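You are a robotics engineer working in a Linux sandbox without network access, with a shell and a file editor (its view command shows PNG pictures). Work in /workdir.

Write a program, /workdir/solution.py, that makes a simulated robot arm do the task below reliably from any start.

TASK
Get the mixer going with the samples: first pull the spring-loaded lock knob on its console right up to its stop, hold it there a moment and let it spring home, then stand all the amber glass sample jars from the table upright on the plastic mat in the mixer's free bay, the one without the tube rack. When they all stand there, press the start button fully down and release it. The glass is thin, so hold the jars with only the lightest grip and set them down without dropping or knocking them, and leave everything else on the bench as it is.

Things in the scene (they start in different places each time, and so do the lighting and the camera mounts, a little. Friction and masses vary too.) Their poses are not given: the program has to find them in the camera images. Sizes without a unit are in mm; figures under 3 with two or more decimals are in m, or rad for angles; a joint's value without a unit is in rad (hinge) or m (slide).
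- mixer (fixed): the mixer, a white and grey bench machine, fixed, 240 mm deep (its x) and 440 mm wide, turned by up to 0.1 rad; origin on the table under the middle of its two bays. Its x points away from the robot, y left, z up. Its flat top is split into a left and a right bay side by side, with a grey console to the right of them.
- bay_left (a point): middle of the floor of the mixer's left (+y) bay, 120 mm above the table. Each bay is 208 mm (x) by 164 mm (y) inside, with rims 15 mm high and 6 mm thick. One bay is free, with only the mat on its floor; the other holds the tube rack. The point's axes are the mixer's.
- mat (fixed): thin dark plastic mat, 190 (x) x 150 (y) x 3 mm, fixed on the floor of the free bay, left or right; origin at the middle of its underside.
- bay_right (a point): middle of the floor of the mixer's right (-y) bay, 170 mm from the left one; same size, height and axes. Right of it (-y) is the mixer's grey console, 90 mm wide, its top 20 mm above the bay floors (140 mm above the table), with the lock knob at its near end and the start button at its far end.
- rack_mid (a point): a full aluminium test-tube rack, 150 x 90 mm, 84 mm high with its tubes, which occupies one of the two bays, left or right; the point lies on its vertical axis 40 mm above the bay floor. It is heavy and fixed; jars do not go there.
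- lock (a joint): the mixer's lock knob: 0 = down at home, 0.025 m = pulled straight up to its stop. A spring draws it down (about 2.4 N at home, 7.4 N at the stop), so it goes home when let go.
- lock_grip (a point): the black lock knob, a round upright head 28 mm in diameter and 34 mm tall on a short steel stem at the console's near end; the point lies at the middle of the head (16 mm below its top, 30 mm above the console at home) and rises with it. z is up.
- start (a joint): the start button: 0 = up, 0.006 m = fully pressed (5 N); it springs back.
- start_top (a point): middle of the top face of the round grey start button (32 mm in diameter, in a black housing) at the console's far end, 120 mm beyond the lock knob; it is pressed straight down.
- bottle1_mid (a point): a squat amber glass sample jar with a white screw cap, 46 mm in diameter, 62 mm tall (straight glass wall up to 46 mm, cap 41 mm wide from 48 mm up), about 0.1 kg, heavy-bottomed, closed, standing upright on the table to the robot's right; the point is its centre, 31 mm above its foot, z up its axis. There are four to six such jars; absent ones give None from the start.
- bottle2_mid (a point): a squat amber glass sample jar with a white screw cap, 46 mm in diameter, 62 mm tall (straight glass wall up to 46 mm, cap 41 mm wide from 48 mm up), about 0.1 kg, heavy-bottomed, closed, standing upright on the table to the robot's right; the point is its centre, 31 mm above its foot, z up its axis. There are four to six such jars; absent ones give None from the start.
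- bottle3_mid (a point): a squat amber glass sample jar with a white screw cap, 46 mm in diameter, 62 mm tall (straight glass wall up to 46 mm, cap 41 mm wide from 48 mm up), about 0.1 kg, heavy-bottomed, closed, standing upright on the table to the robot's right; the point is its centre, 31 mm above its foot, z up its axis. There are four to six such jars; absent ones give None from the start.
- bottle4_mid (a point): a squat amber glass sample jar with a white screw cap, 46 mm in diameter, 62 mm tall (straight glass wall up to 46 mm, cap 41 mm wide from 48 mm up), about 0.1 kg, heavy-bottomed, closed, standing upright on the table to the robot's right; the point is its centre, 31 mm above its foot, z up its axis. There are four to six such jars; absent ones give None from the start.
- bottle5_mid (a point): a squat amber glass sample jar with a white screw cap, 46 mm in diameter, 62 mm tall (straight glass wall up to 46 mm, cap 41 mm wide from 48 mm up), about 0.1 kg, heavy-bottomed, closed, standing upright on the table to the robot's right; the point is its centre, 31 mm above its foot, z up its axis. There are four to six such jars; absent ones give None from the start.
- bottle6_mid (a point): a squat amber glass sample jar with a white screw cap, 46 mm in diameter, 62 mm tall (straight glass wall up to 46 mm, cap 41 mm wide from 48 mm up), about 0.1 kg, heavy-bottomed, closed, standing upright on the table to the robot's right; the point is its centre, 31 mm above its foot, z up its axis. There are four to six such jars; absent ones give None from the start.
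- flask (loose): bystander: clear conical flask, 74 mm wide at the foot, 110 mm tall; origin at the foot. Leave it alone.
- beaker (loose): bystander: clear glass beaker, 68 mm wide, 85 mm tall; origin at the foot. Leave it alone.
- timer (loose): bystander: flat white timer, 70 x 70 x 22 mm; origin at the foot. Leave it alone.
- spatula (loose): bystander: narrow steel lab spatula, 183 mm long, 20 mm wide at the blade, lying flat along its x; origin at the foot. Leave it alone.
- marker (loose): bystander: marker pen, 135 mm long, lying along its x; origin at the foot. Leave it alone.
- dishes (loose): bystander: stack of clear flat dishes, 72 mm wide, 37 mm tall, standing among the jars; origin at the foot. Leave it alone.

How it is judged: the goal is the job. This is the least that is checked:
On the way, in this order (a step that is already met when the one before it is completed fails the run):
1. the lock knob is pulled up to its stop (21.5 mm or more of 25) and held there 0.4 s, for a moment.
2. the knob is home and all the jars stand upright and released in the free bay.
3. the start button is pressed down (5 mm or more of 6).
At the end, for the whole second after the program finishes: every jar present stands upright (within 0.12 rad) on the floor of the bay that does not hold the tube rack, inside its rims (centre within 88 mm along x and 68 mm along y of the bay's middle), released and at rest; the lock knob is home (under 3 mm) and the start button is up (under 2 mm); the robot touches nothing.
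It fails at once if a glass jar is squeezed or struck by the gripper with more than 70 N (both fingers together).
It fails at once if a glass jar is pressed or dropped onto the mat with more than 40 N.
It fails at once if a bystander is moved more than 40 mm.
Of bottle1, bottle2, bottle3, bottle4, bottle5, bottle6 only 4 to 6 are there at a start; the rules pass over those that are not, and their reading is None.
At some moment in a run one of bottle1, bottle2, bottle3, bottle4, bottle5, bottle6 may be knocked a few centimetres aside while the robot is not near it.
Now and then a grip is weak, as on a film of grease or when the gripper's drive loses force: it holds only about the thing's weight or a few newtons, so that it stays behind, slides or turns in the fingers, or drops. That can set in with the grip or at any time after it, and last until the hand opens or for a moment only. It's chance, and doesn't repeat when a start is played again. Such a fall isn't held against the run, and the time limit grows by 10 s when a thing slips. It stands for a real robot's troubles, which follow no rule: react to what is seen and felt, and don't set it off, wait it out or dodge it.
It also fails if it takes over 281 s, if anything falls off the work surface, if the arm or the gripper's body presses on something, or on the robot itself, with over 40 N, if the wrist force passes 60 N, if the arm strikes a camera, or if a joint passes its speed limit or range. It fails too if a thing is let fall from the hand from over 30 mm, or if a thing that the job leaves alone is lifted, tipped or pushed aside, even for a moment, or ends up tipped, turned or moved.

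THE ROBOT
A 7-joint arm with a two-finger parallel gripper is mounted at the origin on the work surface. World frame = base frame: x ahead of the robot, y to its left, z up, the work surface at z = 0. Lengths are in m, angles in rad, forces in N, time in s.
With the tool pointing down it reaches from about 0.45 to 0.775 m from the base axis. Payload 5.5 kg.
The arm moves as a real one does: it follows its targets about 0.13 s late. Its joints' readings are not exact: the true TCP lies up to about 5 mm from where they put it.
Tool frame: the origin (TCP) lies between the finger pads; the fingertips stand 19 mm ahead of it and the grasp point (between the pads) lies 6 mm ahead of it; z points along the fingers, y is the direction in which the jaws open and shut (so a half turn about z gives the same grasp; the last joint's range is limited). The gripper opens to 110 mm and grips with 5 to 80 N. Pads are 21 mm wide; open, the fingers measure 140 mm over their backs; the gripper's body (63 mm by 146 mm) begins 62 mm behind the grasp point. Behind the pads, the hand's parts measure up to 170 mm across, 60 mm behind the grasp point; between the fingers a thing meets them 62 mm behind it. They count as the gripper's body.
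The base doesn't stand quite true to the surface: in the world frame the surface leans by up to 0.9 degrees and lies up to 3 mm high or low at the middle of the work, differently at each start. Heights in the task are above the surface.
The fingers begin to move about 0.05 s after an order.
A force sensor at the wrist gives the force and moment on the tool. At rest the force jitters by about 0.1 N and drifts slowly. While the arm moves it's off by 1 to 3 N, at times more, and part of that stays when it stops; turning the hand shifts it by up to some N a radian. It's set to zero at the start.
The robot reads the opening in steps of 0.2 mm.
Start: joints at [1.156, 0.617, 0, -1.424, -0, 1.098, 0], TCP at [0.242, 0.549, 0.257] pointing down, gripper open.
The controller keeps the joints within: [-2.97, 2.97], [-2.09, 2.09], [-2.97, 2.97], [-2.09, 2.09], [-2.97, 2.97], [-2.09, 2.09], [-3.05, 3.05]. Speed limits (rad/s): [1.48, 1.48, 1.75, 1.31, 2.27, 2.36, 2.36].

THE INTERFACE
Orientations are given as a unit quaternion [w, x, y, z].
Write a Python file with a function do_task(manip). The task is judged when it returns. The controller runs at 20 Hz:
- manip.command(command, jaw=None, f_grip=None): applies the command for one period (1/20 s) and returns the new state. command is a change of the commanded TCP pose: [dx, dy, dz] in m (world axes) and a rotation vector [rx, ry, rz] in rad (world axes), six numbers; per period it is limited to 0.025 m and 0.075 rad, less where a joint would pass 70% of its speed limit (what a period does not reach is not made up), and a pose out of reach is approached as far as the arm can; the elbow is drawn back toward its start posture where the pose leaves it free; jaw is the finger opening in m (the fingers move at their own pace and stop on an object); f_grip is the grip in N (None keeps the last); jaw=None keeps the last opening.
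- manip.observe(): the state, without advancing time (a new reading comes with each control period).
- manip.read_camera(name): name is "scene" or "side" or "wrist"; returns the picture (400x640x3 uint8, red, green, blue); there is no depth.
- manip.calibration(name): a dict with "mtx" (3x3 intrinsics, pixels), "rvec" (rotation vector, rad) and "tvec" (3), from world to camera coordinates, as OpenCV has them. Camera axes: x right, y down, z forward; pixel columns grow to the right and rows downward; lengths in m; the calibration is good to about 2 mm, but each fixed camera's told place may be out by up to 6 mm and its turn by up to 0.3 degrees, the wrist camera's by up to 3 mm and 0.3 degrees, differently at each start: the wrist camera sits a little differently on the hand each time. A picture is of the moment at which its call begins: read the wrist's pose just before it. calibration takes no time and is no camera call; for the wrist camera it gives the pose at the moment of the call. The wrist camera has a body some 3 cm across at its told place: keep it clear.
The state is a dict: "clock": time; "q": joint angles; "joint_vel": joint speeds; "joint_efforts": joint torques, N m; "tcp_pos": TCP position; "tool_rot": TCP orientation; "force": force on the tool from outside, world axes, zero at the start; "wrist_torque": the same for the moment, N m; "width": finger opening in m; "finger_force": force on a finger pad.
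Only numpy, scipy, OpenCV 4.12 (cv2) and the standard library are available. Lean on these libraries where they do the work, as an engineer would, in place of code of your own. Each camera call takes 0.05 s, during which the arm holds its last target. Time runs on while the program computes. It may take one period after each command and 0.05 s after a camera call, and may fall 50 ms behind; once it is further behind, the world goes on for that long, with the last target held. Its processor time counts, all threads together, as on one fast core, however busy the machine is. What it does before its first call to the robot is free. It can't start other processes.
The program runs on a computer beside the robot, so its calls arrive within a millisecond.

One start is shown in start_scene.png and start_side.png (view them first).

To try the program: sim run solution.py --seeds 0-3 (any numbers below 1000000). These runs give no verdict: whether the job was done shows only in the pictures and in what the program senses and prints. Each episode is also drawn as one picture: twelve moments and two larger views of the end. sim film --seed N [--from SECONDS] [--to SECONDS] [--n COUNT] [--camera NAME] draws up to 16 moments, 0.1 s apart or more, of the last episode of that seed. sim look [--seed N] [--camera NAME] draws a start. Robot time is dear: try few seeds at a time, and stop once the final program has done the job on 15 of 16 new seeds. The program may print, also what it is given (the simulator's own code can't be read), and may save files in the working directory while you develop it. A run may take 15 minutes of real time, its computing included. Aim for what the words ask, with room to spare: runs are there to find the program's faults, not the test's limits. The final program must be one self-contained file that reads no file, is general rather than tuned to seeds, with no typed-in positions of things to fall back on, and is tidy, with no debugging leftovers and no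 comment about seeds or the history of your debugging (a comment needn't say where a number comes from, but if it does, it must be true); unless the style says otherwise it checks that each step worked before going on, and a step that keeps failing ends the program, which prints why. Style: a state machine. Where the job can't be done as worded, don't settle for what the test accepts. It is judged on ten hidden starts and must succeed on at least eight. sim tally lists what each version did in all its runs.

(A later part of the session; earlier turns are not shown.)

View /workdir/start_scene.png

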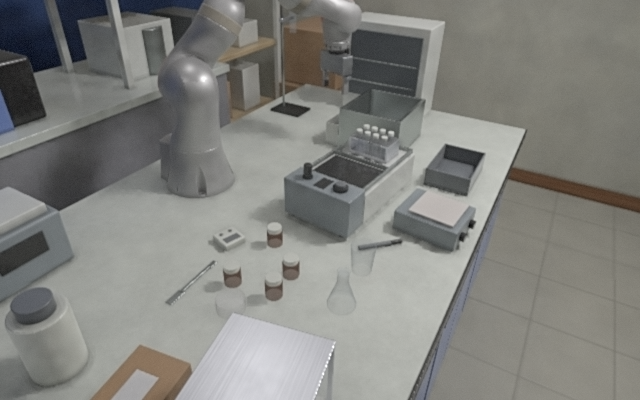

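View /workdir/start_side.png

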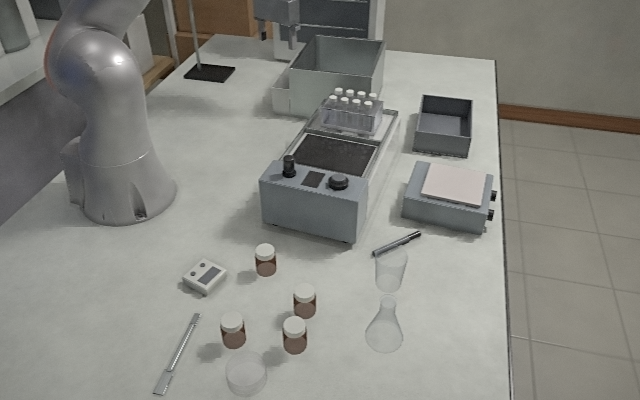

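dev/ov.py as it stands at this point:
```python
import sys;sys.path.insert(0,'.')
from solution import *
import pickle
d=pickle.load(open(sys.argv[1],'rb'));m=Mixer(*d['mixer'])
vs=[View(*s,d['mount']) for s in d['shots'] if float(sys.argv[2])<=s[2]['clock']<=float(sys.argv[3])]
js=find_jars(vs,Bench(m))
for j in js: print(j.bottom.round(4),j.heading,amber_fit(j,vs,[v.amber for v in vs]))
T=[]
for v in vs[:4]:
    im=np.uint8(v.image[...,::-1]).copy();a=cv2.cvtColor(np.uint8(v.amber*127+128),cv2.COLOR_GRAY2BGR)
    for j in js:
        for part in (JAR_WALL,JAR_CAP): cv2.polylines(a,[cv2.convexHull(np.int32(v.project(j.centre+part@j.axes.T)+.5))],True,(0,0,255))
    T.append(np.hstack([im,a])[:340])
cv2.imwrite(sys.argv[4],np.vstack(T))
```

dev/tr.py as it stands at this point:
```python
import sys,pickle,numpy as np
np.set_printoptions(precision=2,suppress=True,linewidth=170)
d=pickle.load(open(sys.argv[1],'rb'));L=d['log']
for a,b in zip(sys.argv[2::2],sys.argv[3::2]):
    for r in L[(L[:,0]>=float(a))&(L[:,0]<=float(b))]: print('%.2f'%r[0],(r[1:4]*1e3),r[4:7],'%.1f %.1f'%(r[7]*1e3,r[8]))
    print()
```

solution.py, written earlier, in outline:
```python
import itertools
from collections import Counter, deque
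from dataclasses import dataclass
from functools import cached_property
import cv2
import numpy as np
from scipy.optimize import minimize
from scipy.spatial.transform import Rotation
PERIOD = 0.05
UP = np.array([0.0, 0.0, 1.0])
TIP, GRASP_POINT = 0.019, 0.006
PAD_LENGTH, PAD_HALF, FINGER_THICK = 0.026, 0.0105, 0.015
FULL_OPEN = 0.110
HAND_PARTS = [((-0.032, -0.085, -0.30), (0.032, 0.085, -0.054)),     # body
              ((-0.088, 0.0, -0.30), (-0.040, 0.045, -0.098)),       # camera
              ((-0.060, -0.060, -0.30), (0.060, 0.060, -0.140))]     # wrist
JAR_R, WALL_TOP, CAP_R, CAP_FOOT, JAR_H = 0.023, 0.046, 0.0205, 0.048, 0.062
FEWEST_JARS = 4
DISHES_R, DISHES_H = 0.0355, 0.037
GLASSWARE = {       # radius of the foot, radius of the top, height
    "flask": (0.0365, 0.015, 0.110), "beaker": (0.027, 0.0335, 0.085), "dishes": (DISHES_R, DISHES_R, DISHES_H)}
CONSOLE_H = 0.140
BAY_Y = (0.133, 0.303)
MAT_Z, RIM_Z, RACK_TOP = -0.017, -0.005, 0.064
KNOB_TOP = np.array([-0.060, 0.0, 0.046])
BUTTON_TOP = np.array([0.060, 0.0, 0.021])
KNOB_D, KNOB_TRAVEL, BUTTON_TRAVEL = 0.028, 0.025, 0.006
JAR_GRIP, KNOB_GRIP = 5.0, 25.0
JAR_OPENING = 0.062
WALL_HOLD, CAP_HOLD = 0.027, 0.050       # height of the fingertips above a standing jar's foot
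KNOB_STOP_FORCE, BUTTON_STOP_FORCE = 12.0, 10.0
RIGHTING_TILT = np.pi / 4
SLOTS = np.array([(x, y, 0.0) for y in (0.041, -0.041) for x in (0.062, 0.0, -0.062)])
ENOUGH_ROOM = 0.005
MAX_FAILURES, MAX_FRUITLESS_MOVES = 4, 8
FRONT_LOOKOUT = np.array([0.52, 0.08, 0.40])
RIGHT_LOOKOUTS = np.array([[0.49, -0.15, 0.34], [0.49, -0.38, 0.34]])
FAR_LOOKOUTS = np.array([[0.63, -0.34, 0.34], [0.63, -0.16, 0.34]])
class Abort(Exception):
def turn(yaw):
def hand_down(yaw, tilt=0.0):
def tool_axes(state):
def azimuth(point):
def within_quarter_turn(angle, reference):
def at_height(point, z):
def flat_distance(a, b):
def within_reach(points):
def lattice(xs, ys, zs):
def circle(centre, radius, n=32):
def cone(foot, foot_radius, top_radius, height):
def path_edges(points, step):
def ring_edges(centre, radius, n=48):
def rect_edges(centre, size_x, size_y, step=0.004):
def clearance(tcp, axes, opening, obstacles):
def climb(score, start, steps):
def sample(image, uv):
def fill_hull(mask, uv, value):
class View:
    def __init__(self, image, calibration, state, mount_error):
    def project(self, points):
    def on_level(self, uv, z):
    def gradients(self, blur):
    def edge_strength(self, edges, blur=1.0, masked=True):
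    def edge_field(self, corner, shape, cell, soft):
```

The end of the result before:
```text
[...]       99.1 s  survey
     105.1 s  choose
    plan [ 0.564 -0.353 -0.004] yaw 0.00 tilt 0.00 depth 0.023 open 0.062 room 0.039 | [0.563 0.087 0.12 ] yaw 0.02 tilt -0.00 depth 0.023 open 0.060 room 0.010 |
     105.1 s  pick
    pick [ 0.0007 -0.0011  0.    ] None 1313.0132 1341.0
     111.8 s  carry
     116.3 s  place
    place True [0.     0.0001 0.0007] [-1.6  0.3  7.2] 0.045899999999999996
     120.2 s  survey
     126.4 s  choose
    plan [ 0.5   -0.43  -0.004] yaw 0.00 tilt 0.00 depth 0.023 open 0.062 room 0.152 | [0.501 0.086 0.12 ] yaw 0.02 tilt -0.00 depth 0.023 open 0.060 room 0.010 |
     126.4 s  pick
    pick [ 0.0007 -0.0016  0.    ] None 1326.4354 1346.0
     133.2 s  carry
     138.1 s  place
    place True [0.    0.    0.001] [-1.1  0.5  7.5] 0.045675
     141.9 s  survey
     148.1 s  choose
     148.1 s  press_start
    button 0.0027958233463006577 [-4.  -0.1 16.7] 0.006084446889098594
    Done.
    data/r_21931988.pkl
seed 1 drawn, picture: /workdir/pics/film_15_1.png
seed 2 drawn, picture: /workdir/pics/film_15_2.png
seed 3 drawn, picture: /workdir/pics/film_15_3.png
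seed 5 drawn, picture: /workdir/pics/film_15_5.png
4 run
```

```bash
cd /workdir; python3 - <<'E'
import sys;sys.path.insert(0,'.')
from solution import *
import pickle
T=[]
for f,t in (('21939187',157.7),('21931988',34.4),('21939187',34.9),('21854236',59.0)):
    d=pickle.load(open('data/r_%s.pkl'%f,'rb'))
    s=min(d['shots'],key=lambda s:abs(s[2]['clock']-t));v=View(*s,d['mount'])
    T.append(np.hstack([s[0][...,::-1],cv2.cvtColor(np.uint8(v.amber*127+128),cv2.COLOR_GRAY2BGR)])[:350])
cv2.imwrite('a.png',np.vstack(T))
E
python3 dev/ov.py data/r_21934763.pkl 55 61.5 b.png;python3 dev/ov.py data/r_21939912.pkl 38.2 44.5 c.png; python3 dev/tr.py data/r_21931988.pkl 30 37.2 | awk 'NR%2==0'; python3 dev/tr.py data/r_21934763.pkl 29.8 30.8
```

View /workdir/a.png

View /workdir/c.png

```text
[ 0.4918 -0.4411  0.0007] None (np.float32(826.42163), np.float32(1041.0))
[ 0.5533 -0.3527  0.0007] None (np.float32(679.37585), np.float32(809.0))
[ 0.4292 -0.248   0.0007] None (np.float32(372.01257), np.float32(507.0))
[ 0.5599 -0.2541  0.001 ] None (np.float32(1567.3451), np.float32(2028.0))
[0.5835 0.2108 0.1218] None (np.float32(1694.2821), np.float32(1728.0))
[ 0.497  -0.436   0.0029] None (np.float32(1091.9614), np.float32(1367.0))
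[ 0.4419 -0.1712  0.0026] None (np.float32(1981.6649), np.float32(2714.0))
[ 4.464e-01 -3.461e-01  4.000e-04] None (np.float32(1345.7518), np.float32(1822.0))
30.08 [ 555.3  -257.6    41.51] [ 0.26 -0.49 -0.67] 45.4 5.0
30.18 [ 555.24 -257.58   42.45] [ 0.2  -0.8  -1.57] 45.4 5.0
30.28 [ 555.19 -257.55   47.  ] [-0.14 -1.1  -1.7 ] 45.4 5.0
30.38 [ 555.19 -257.55   56.25] [-0.05 -1.11 -2.23] 45.4 5.0
30.48 [ 555.24 -257.58   70.08] [ 0.13 -1.3  -2.78] 45.4 5.0
30.58 [ 555.31 -257.61   87.87] [ 0.51 -1.34 -1.71] 45.4 5.0
30.68 [ 555.4  -257.64  108.81] [ 0.52 -0.71 -1.66] 45.4 5.0
30.78 [ 555.45 -257.68  131.89] [ 0.61 -0.7  -0.64] 45.4 5.0
30.88 [ 555.52 -257.7   156.08] [ 1.01 -0.81 -0.82] 45.4 5.0
30.98 [ 555.55 -257.72  180.2 ] [-0.11 -0.93 -0.52] 45.4 5.0
31.08 [ 555.56 -257.72  203.16] [ 0.6  -1.1  -0.34] 45.4 5.0
31.18 [ 555.54 -257.71  223.87] [-0.09 -0.22  0.06] 45.4 5.0
31.28 [ 555.51 -257.7   241.36] [ 0.1  -0.15  0.1 ] 45.4 5.0
31.38 [ 555.47 -257.69  254.83] [ 0.83 -0.31 -0.24] 45.4 5.0
31.48 [ 555.43 -257.68  263.62] [ 0.23 -0.46  0.05] 45.4 5.0
31.58 [ 555.43 -257.48  267.55] [ 0.31 -1.04 -0.01] 45.4 5.0
31.68 [ 555.36 -256.13  268.48] [ 0.19 -1.31 -0.9 ] 45.4 5.0
31.78 [ 555.35 -252.36  268.66] [ 0.14 -1.51 -1.13] 45.4 5.0
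31.88 [ 555.44 -245.83  268.69] [ 0.12 -1.39 -1.33] 45.4 5.0
31.98 [ 555.59 -236.59  268.71] [ 0.11 -1.62 -0.6 ] 45.4 5.0
32.08 [ 555.78 -224.73  268.71] [-0.   -1.84 -1.28] 45.4 5.0
32.18 [ 555.99 -210.43  268.71] [-0.27 -1.15 -0.9 ] 45.4 5.0
32.28 [ 556.25 -193.89  268.72] [ 0.71 -1.08 -0.78] 45.4 5.0
32.38 [ 556.53 -175.33  268.73] [-0.33 -1.56 -1.18] 45.4 5.0
32.48 [ 556.83 -154.98  268.73] [ 0.11 -1.91 -1.25] 45.4 5.0
32.58 [ 557.15 -133.14  268.73] [ 0.64 -1.88 -1.49] 45.4 5.0
32.68 [ 557.48 -110.1   268.74] [ 1.41 -1.17 -0.16] 45.4 5.0
32.78 [557.81 -86.17 268.74] [-0.03 -0.61 -0.44] 45.4 5.0
32.88 [558.15 -61.65 268.74] [-0.31 -1.2  -1.34] 45.4 5.0
32.98 [558.49 -36.94 268.74] [-0.18 -1.78 -1.56] 45.4 5.0
33.08 [558.8  -12.29 268.73] [ 0.16 -0.79 -0.45] 45.4 5.0
33.18 [559.1   11.91 268.74] [-0.25 -0.75 -1.36] 45.4 5.0
33.28 [559.39  35.37 268.73] [ 0.14 -0.94 -0.75] 45.4 5.0
33.38 [559.66  57.74 268.73] [ 0.04 -0.86 -0.76] 45.4 5.0
33.48 [559.9   78.76 268.73] [-0.41 -1.04 -0.57] 45.4 5.0
33.58 [560.12  98.1  268.72] [ 0.59 -0.62 -0.62] 45.4 5.0
33.68 [560.31 115.53 268.73] [ 0.5   0.37 -1.46] 45.4 5.0
33.78 [560.48 130.8  268.72] [ 0.52  0.08 -0.82] 45.4 5.0
33.88 [560.6  143.71 268.71] [-0.    0.13 -1.17] 45.4 5.0
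33.98 [560.73 154.02 268.72] [-0.01 -0.25 -0.84] 45.4 5.0
34.08 [560.78 161.78 268.71] [ 0.68 -0.36 -0.97] 45.4 5.0
34.18 [560.83 166.66 268.71] [ 0.36 -0.28 -0.66] 45.4 5.0
34.28 [560.85 168.83 268.71] [ 0.27 -0.36 -1.  ] 45.4 5.0
34.38 [560.86 169.34 268.71] [ 0.13 -0.61 -1.01] 45.4 5.0
34.53 [560.89 169.45 268.7 ] [ 0.49 -0.49 -0.77] 45.4 5.0
34.63 [560.97 169.47 267.05] [ 0.19 -0.62  0.65] 45.4 5.0
34.73 [561.02 169.5  259.58] [ 0.24 -1.05  0.55] 45.4 5.0
34.83 [561.08 169.54 246.09] [-0.13 -0.47 -0.36] 45.4 5.0
34.93 [561.03 169.53 229.64] [ 0.47 -0.78 -0.69] 45.4 5.0
35.03 [560.92 169.53 214.69] [ 0.22 -0.21 -2.51] 45.4 5.0
35.13 [560.81 169.49 204.99] [ 0.09 -0.7  -2.51] 45.4 5.0
35.23 [560.78 169.5  201.66] [ 0.13 -0.86 -1.54] 45.4 5.0
35.33 [560.85 169.51 200.99] [ 0.12 -0.68 -0.97] 45.4 5.0
35.43 [560.88 169.52 200.86] [ 0.02 -0.71 -0.92] 45.4 5.0
35.53 [560.88 169.52 200.82] [-0.14 -0.55 -0.48] 45.4 5.0
35.63 [560.91 169.52 199.97] [ 0.25 -0.89 -0.54] 45.4 5.0
35.73 [560.9  169.52 198.28] [ 0.47 -0.76 -0.72] 45.4 5.0
35.83 [560.89 169.5  196.39] [ 0.42 -0.8  -0.6 ] 45.4 5.0
35.93 [560.88 169.53 194.47] [ 0.12 -0.49 -0.61] 45.4 5.0
36.03 [560.88 169.52 192.53] [ 0.2  -0.61 -0.8 ] 45.4 5.0
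36.13 [560.88 169.52 190.59] [ 0.32 -0.74 -0.88] 45.4 5.0
36.23 [560.88 169.52 188.66] [ 0.14 -0.68 -0.82] 45.4 5.0
36.33 [560.88 169.51 186.72] [ 0.16 -0.56 -0.83] 45.4 5.0
36.43 [560.88 169.51 184.79] [-0.11 -0.67 -0.9 ] 45.4 5.0
36.53 [560.89 169.52 182.85] [ 0.33 -0.76 -1.01] 45.4 5.0
36.63 [560.88 169.52 180.92] [ 0.22 -0.79 -0.58] 45.4 5.0
36.73 [560.88 169.52 178.98] [ 0.2  -0.72 -0.82] 45.4 5.0
36.83 [561.01 169.54 177.35] [-0.96 -1.37  9.25] 45.4 5.0
36.93 [560.93 169.53 177.5 ] [ 0.01 -0.88  0.05] 53.1 0.0
37.03 [560.93 169.53 177.88] [ 0.21 -0.65  0.04] 59.2 0.0
37.13 [560.92 169.54 177.96] [ 0.31 -0.7   0.05] 59.9 0.0

29.83 [ 554.53 -162.89   43.65] [ 1.26 -0.47  0.16] 45.4 5.0
29.88 [ 554.51 -162.89   43.65] [ 1.31 -0.24 -0.25] 45.4 5.0
29.93 [ 554.48 -162.88   43.82] [ 1.44 -0.7  -0.92] 45.4 5.0
29.98 [ 554.45 -162.87   44.56] [ 1.7  -0.53 -1.24] 45.4 5.0
30.03 [ 554.42 -162.87   46.19] [ 1.45 -0.84 -1.63] 45.4 5.0
30.08 [ 554.41 -162.86   48.89] [ 1.5  -0.2  -1.35] 45.4 5.0
30.13 [ 554.41 -162.86   52.76] [ 1.39 -0.4  -1.78] 45.4 5.0
30.18 [ 554.42 -162.88   57.76] [ 1.68 -0.31 -1.58] 45.2 5.0
30.23 [ 554.45 -162.88   63.88] [ 1.3  -0.27  2.66] 42.3 5.3
30.28 [ 554.49 -162.89   71.05] [ 1.57 -0.53 -1.19] 40.7 5.0
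30.33 [ 554.51 -162.89   79.19] [ 1.49  0.27 -0.74] 39.6 3.7
30.38 [ 554.55 -162.9    88.24] [ 0.98 -0.06 -1.  ] 14.4 0.0
30.43 [ 554.62 -162.92   97.93] [ 1.2  -0.42  2.69] 4.9 0.0
30.48 [ 554.89 -163.01  105.52] [ 1.71 -0.75  3.63] 1.8 0.0
30.53 [ 554.91 -163.03  109.54] [ 1.66 -0.41  2.08] 0.7 0.0
30.58 [ 554.8  -162.98  111.37] [ 1.76 -0.03  1.07] 0.5 0.0
30.63 [ 554.68 -162.94  112.15] [ 1.4  -0.27  0.4 ] 0.5 0.0
30.68 [ 554.61 -162.91  112.48] [ 1.47 -0.43  0.13] 0.5 0.0
30.73 [ 554.57 -162.9   112.63] [ 1.5  -0.18  0.15] 0.5 0.0
30.78 [ 554.55 -162.9   112.69] [ 1.5  -0.34 -0.1 ] 0.5 0.0
```

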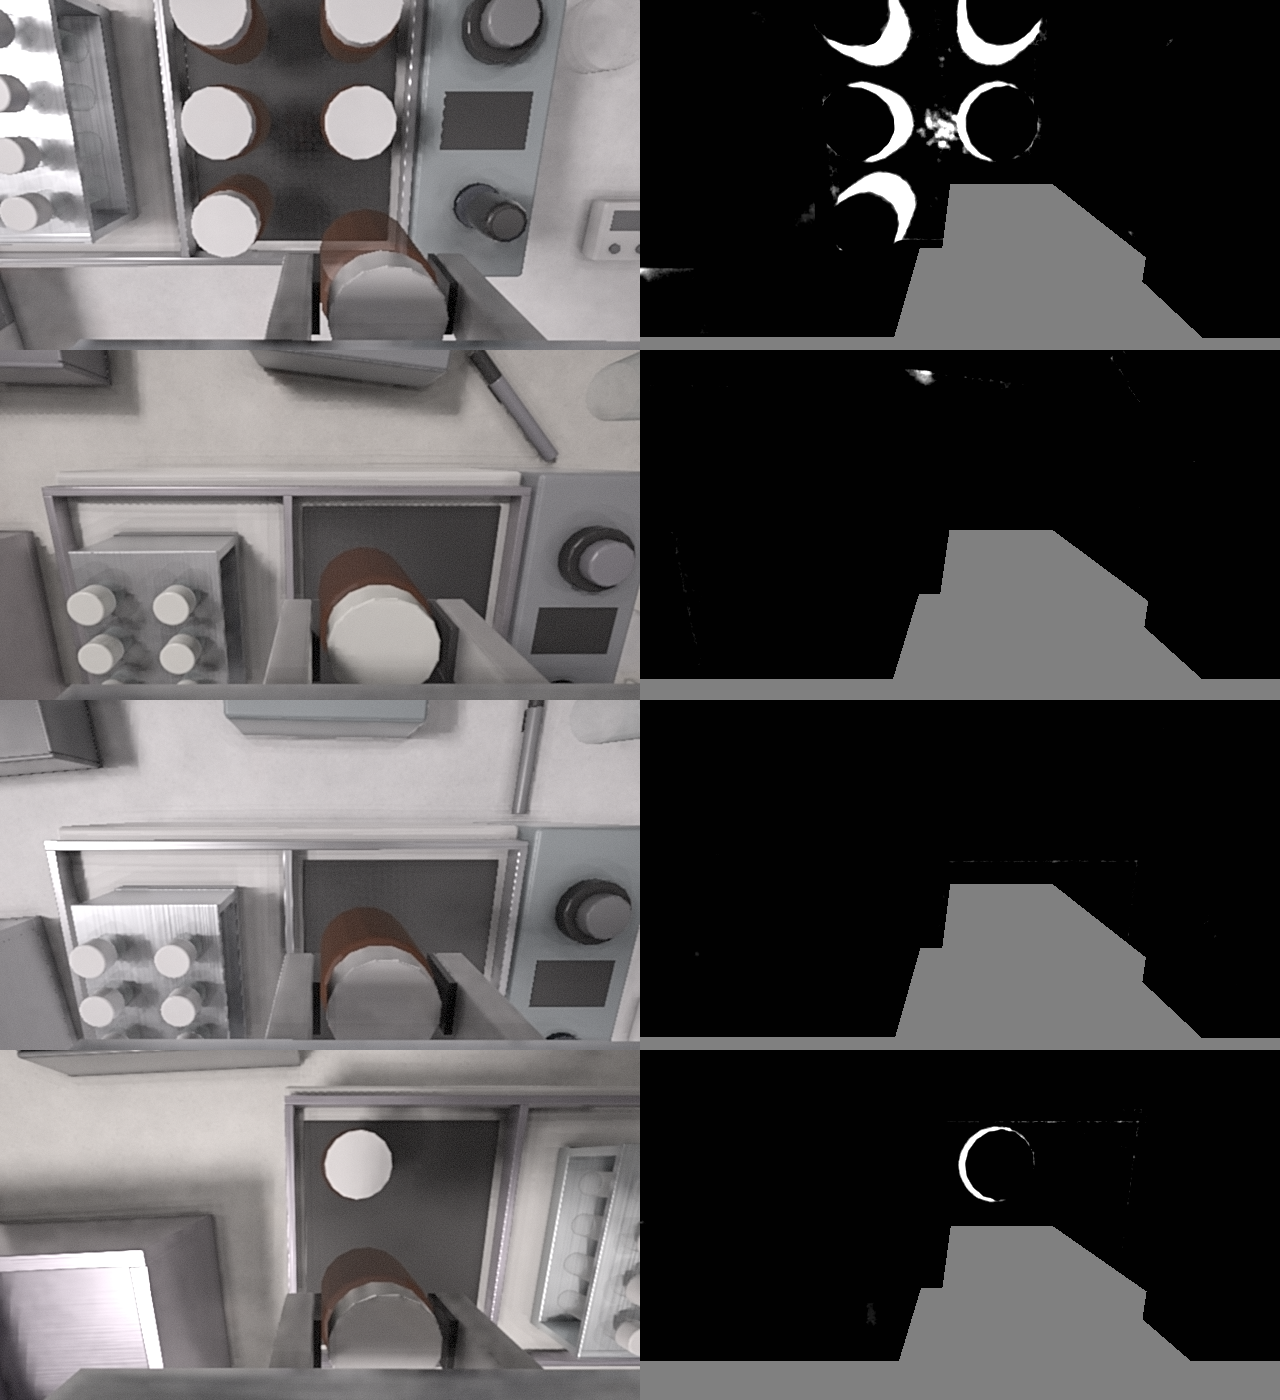

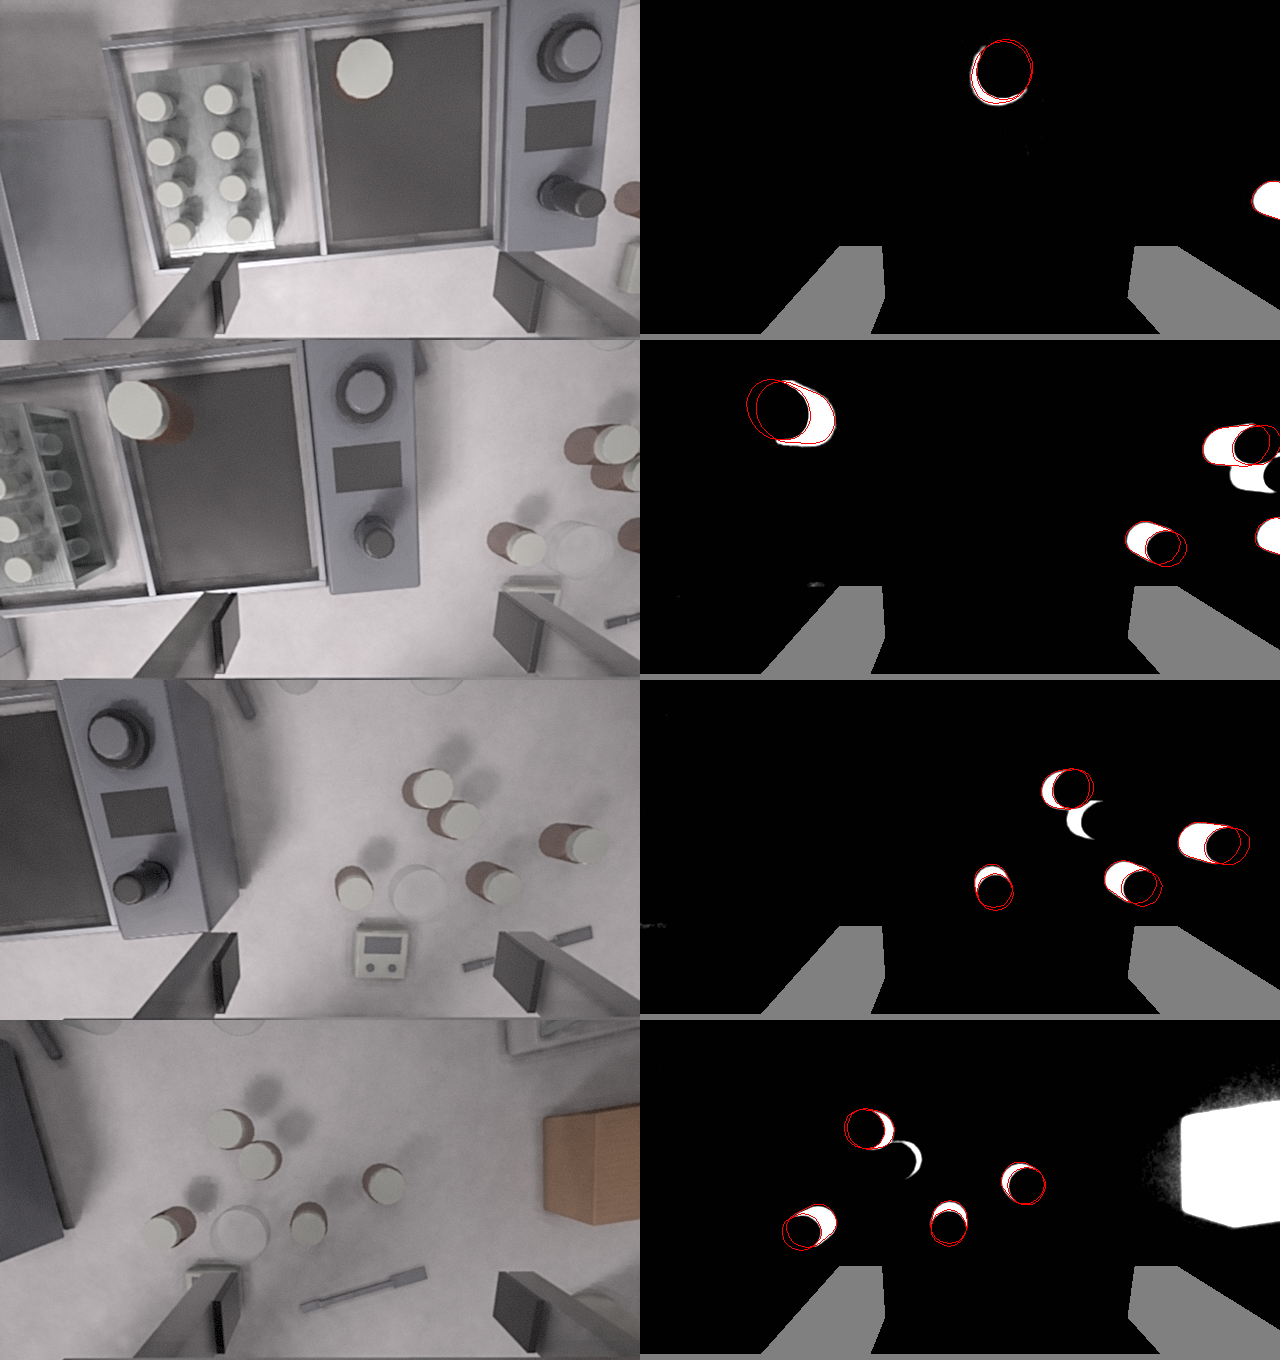

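```bash
cd /workdir; python3 - <<'E'
import sys;sys.path.insert(0,'.')
import solution as S
from solution import *
import pickle
np.set_printoptions(precision=3,suppress=True,linewidth=200)
d=pickle.load(open('data/r_21939912.pkl','rb'));m=Mixer(*d['mixer'])
vs=[View(*s,d['mount']) for s in d['shots'] if 38.2<=s[2]['clock']<=44.5]
o=S.refine_jar
def f(j,v,a):
    r=o(j,v,a);print('  ',j.bottom,'->',r.bottom,r.heading,amber_fit(r,v,a));return r
S.refine_jar=f
find_jars(vs,Bench(m))
import glob
H=[]
for fn in glob.glob('data/r_*.pkl'):
    d=pickle.load(open(fn,'rb'))
    for s in d['shots'][4::3]:
        v=View(*s,d['mount']); im=cv2.GaussianBlur(v.image,(0,0),.8);log=np.log(im+8);red=log[...,:1]-log[...,1:]
        b=(v.clear>0)&(log[...,1]>np.median(log[...,1]));red=(red-np.median(red[b][::7],axis=0)).min(2)
        k=(red>0.0)&(v.clear>0); k[:,480:]=0
        H.append(np.c_[im[...,1][k],red[k]])
H=np.concatenate(H);h=np.histogram2d(H[:,0],H[:,1],[[0,10,15,20,25,30,40,50,60,80,100,130,255],[.01,.02,.03,.04,.05,.06,.07,.08,.1,.12,.15,.2,.3,1]])[0]
print(np.int32(h/100))
E
```

```text
   [ 0.559 -0.257 -0.002] -> [ 0.56  -0.254  0.004] None (np.float32(1717.4791), np.float32(2072.0))
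   [ 0.559 -0.248 -0.002] -> [ 0.559 -0.266 -0.046] 0.018735537354842763 (np.float32(-670.1168), np.float32(4329.0))
   [ 0.519 -0.296 -0.002] -> [ 0.525 -0.289  0.01 ] None (np.float32(722.46655), np.float32(2186.0))
   [ 0.528 -0.287 -0.002] -> [ 0.536 -0.278 -0.02 ] 0.7907107904548099 (np.float32(-1291.8173), np.float32(4571.0))
   [0.583 0.211 0.121] -> [0.583 0.211 0.126] None (np.float32(1747.0491), np.float32(1811.0))
   [0.574 0.202 0.121] -> [ 0.588  0.241 -0.014] 4.975248577030573 (np.float32(-351.63226), np.float32(3271.0))
   [ 0.498 -0.439 -0.002] -> [ 0.496 -0.438  0.002] None (np.float32(1215.845), np.float32(1367.0))
   [ 0.498 -0.43  -0.002] -> [ 0.494 -0.441 -0.033] -0.16592543349917135 (np.float32(-170.5033), np.float32(2799.0))
   [ 0.436 -0.174 -0.002] -> [ 0.441 -0.171  0.006] None (np.float32(2230.8396), np.float32(2691.0))
   [ 0.445 -0.165 -0.002] -> [ 0.445 -0.173 -0.028] 0.7394347861759807 (np.float32(62.82009), np.float32(4748.0))
   [ 0.441 -0.347 -0.002] -> [ 0.446 -0.346  0.005] None (np.float32(1549.3955), np.float32(1758.0))
   [ 0.45  -0.338 -0.002] -> [ 0.447 -0.347 -0.015] -0.38729871442904873 (np.float32(-131.82068), np.float32(3598.0))
   [ 0.524 -0.287 -0.002] -> [ 0.525 -0.288  0.01 ] None (np.float32(721.41364), np.float32(2185.0))
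   [ 0.533 -0.278 -0.002] -> [ 0.536 -0.278 -0.025] 0.8676687564110761 (np.float32(-1294.7195), np.float32(4444.0))
   [ 0.523 -0.289 -0.002] -> [ 0.525 -0.288  0.009] None (np.float32(722.0409), np.float32(2181.0))
   [ 0.523 -0.298 -0.002] -> [ 0.535 -0.278 -0.026] 3.993630912787178 (np.float32(-1403.3176), np.float32(5071.0))
[[  0   0   0   0   0   0   0   0   0   0   0   0   0]
 [  0   0   0   0   0   0   0   0   0   0   0   0   0]
 [  1   0   0   0   0   0   0   0   0   0   0   0   0]
 [  3   1   0   0   0   0   0   0   0   0   0   0   0]
 [  5   2   1   0   0   0   0   0   0   0   0   0   0]
 [ 44  12   5   3   2   2   1   3   2   3  12  35   4]
 [ 76  17   8   6   5   5   5  11  13  33  78 111   6]
 [107  30  21  18  16  15  16  37  52 113 206 116   3]
 [266  59  43  42  52  84  89 167 138 128  90  42   0]
 [234  49  50  53  60  88  76  73  39  18   2   0   0]
 [414 125  61  40  31  34  13   7   1   0   0   0   0]
 [182  44  17   7   3   1   0   0   0   0   0   0   0]]
```

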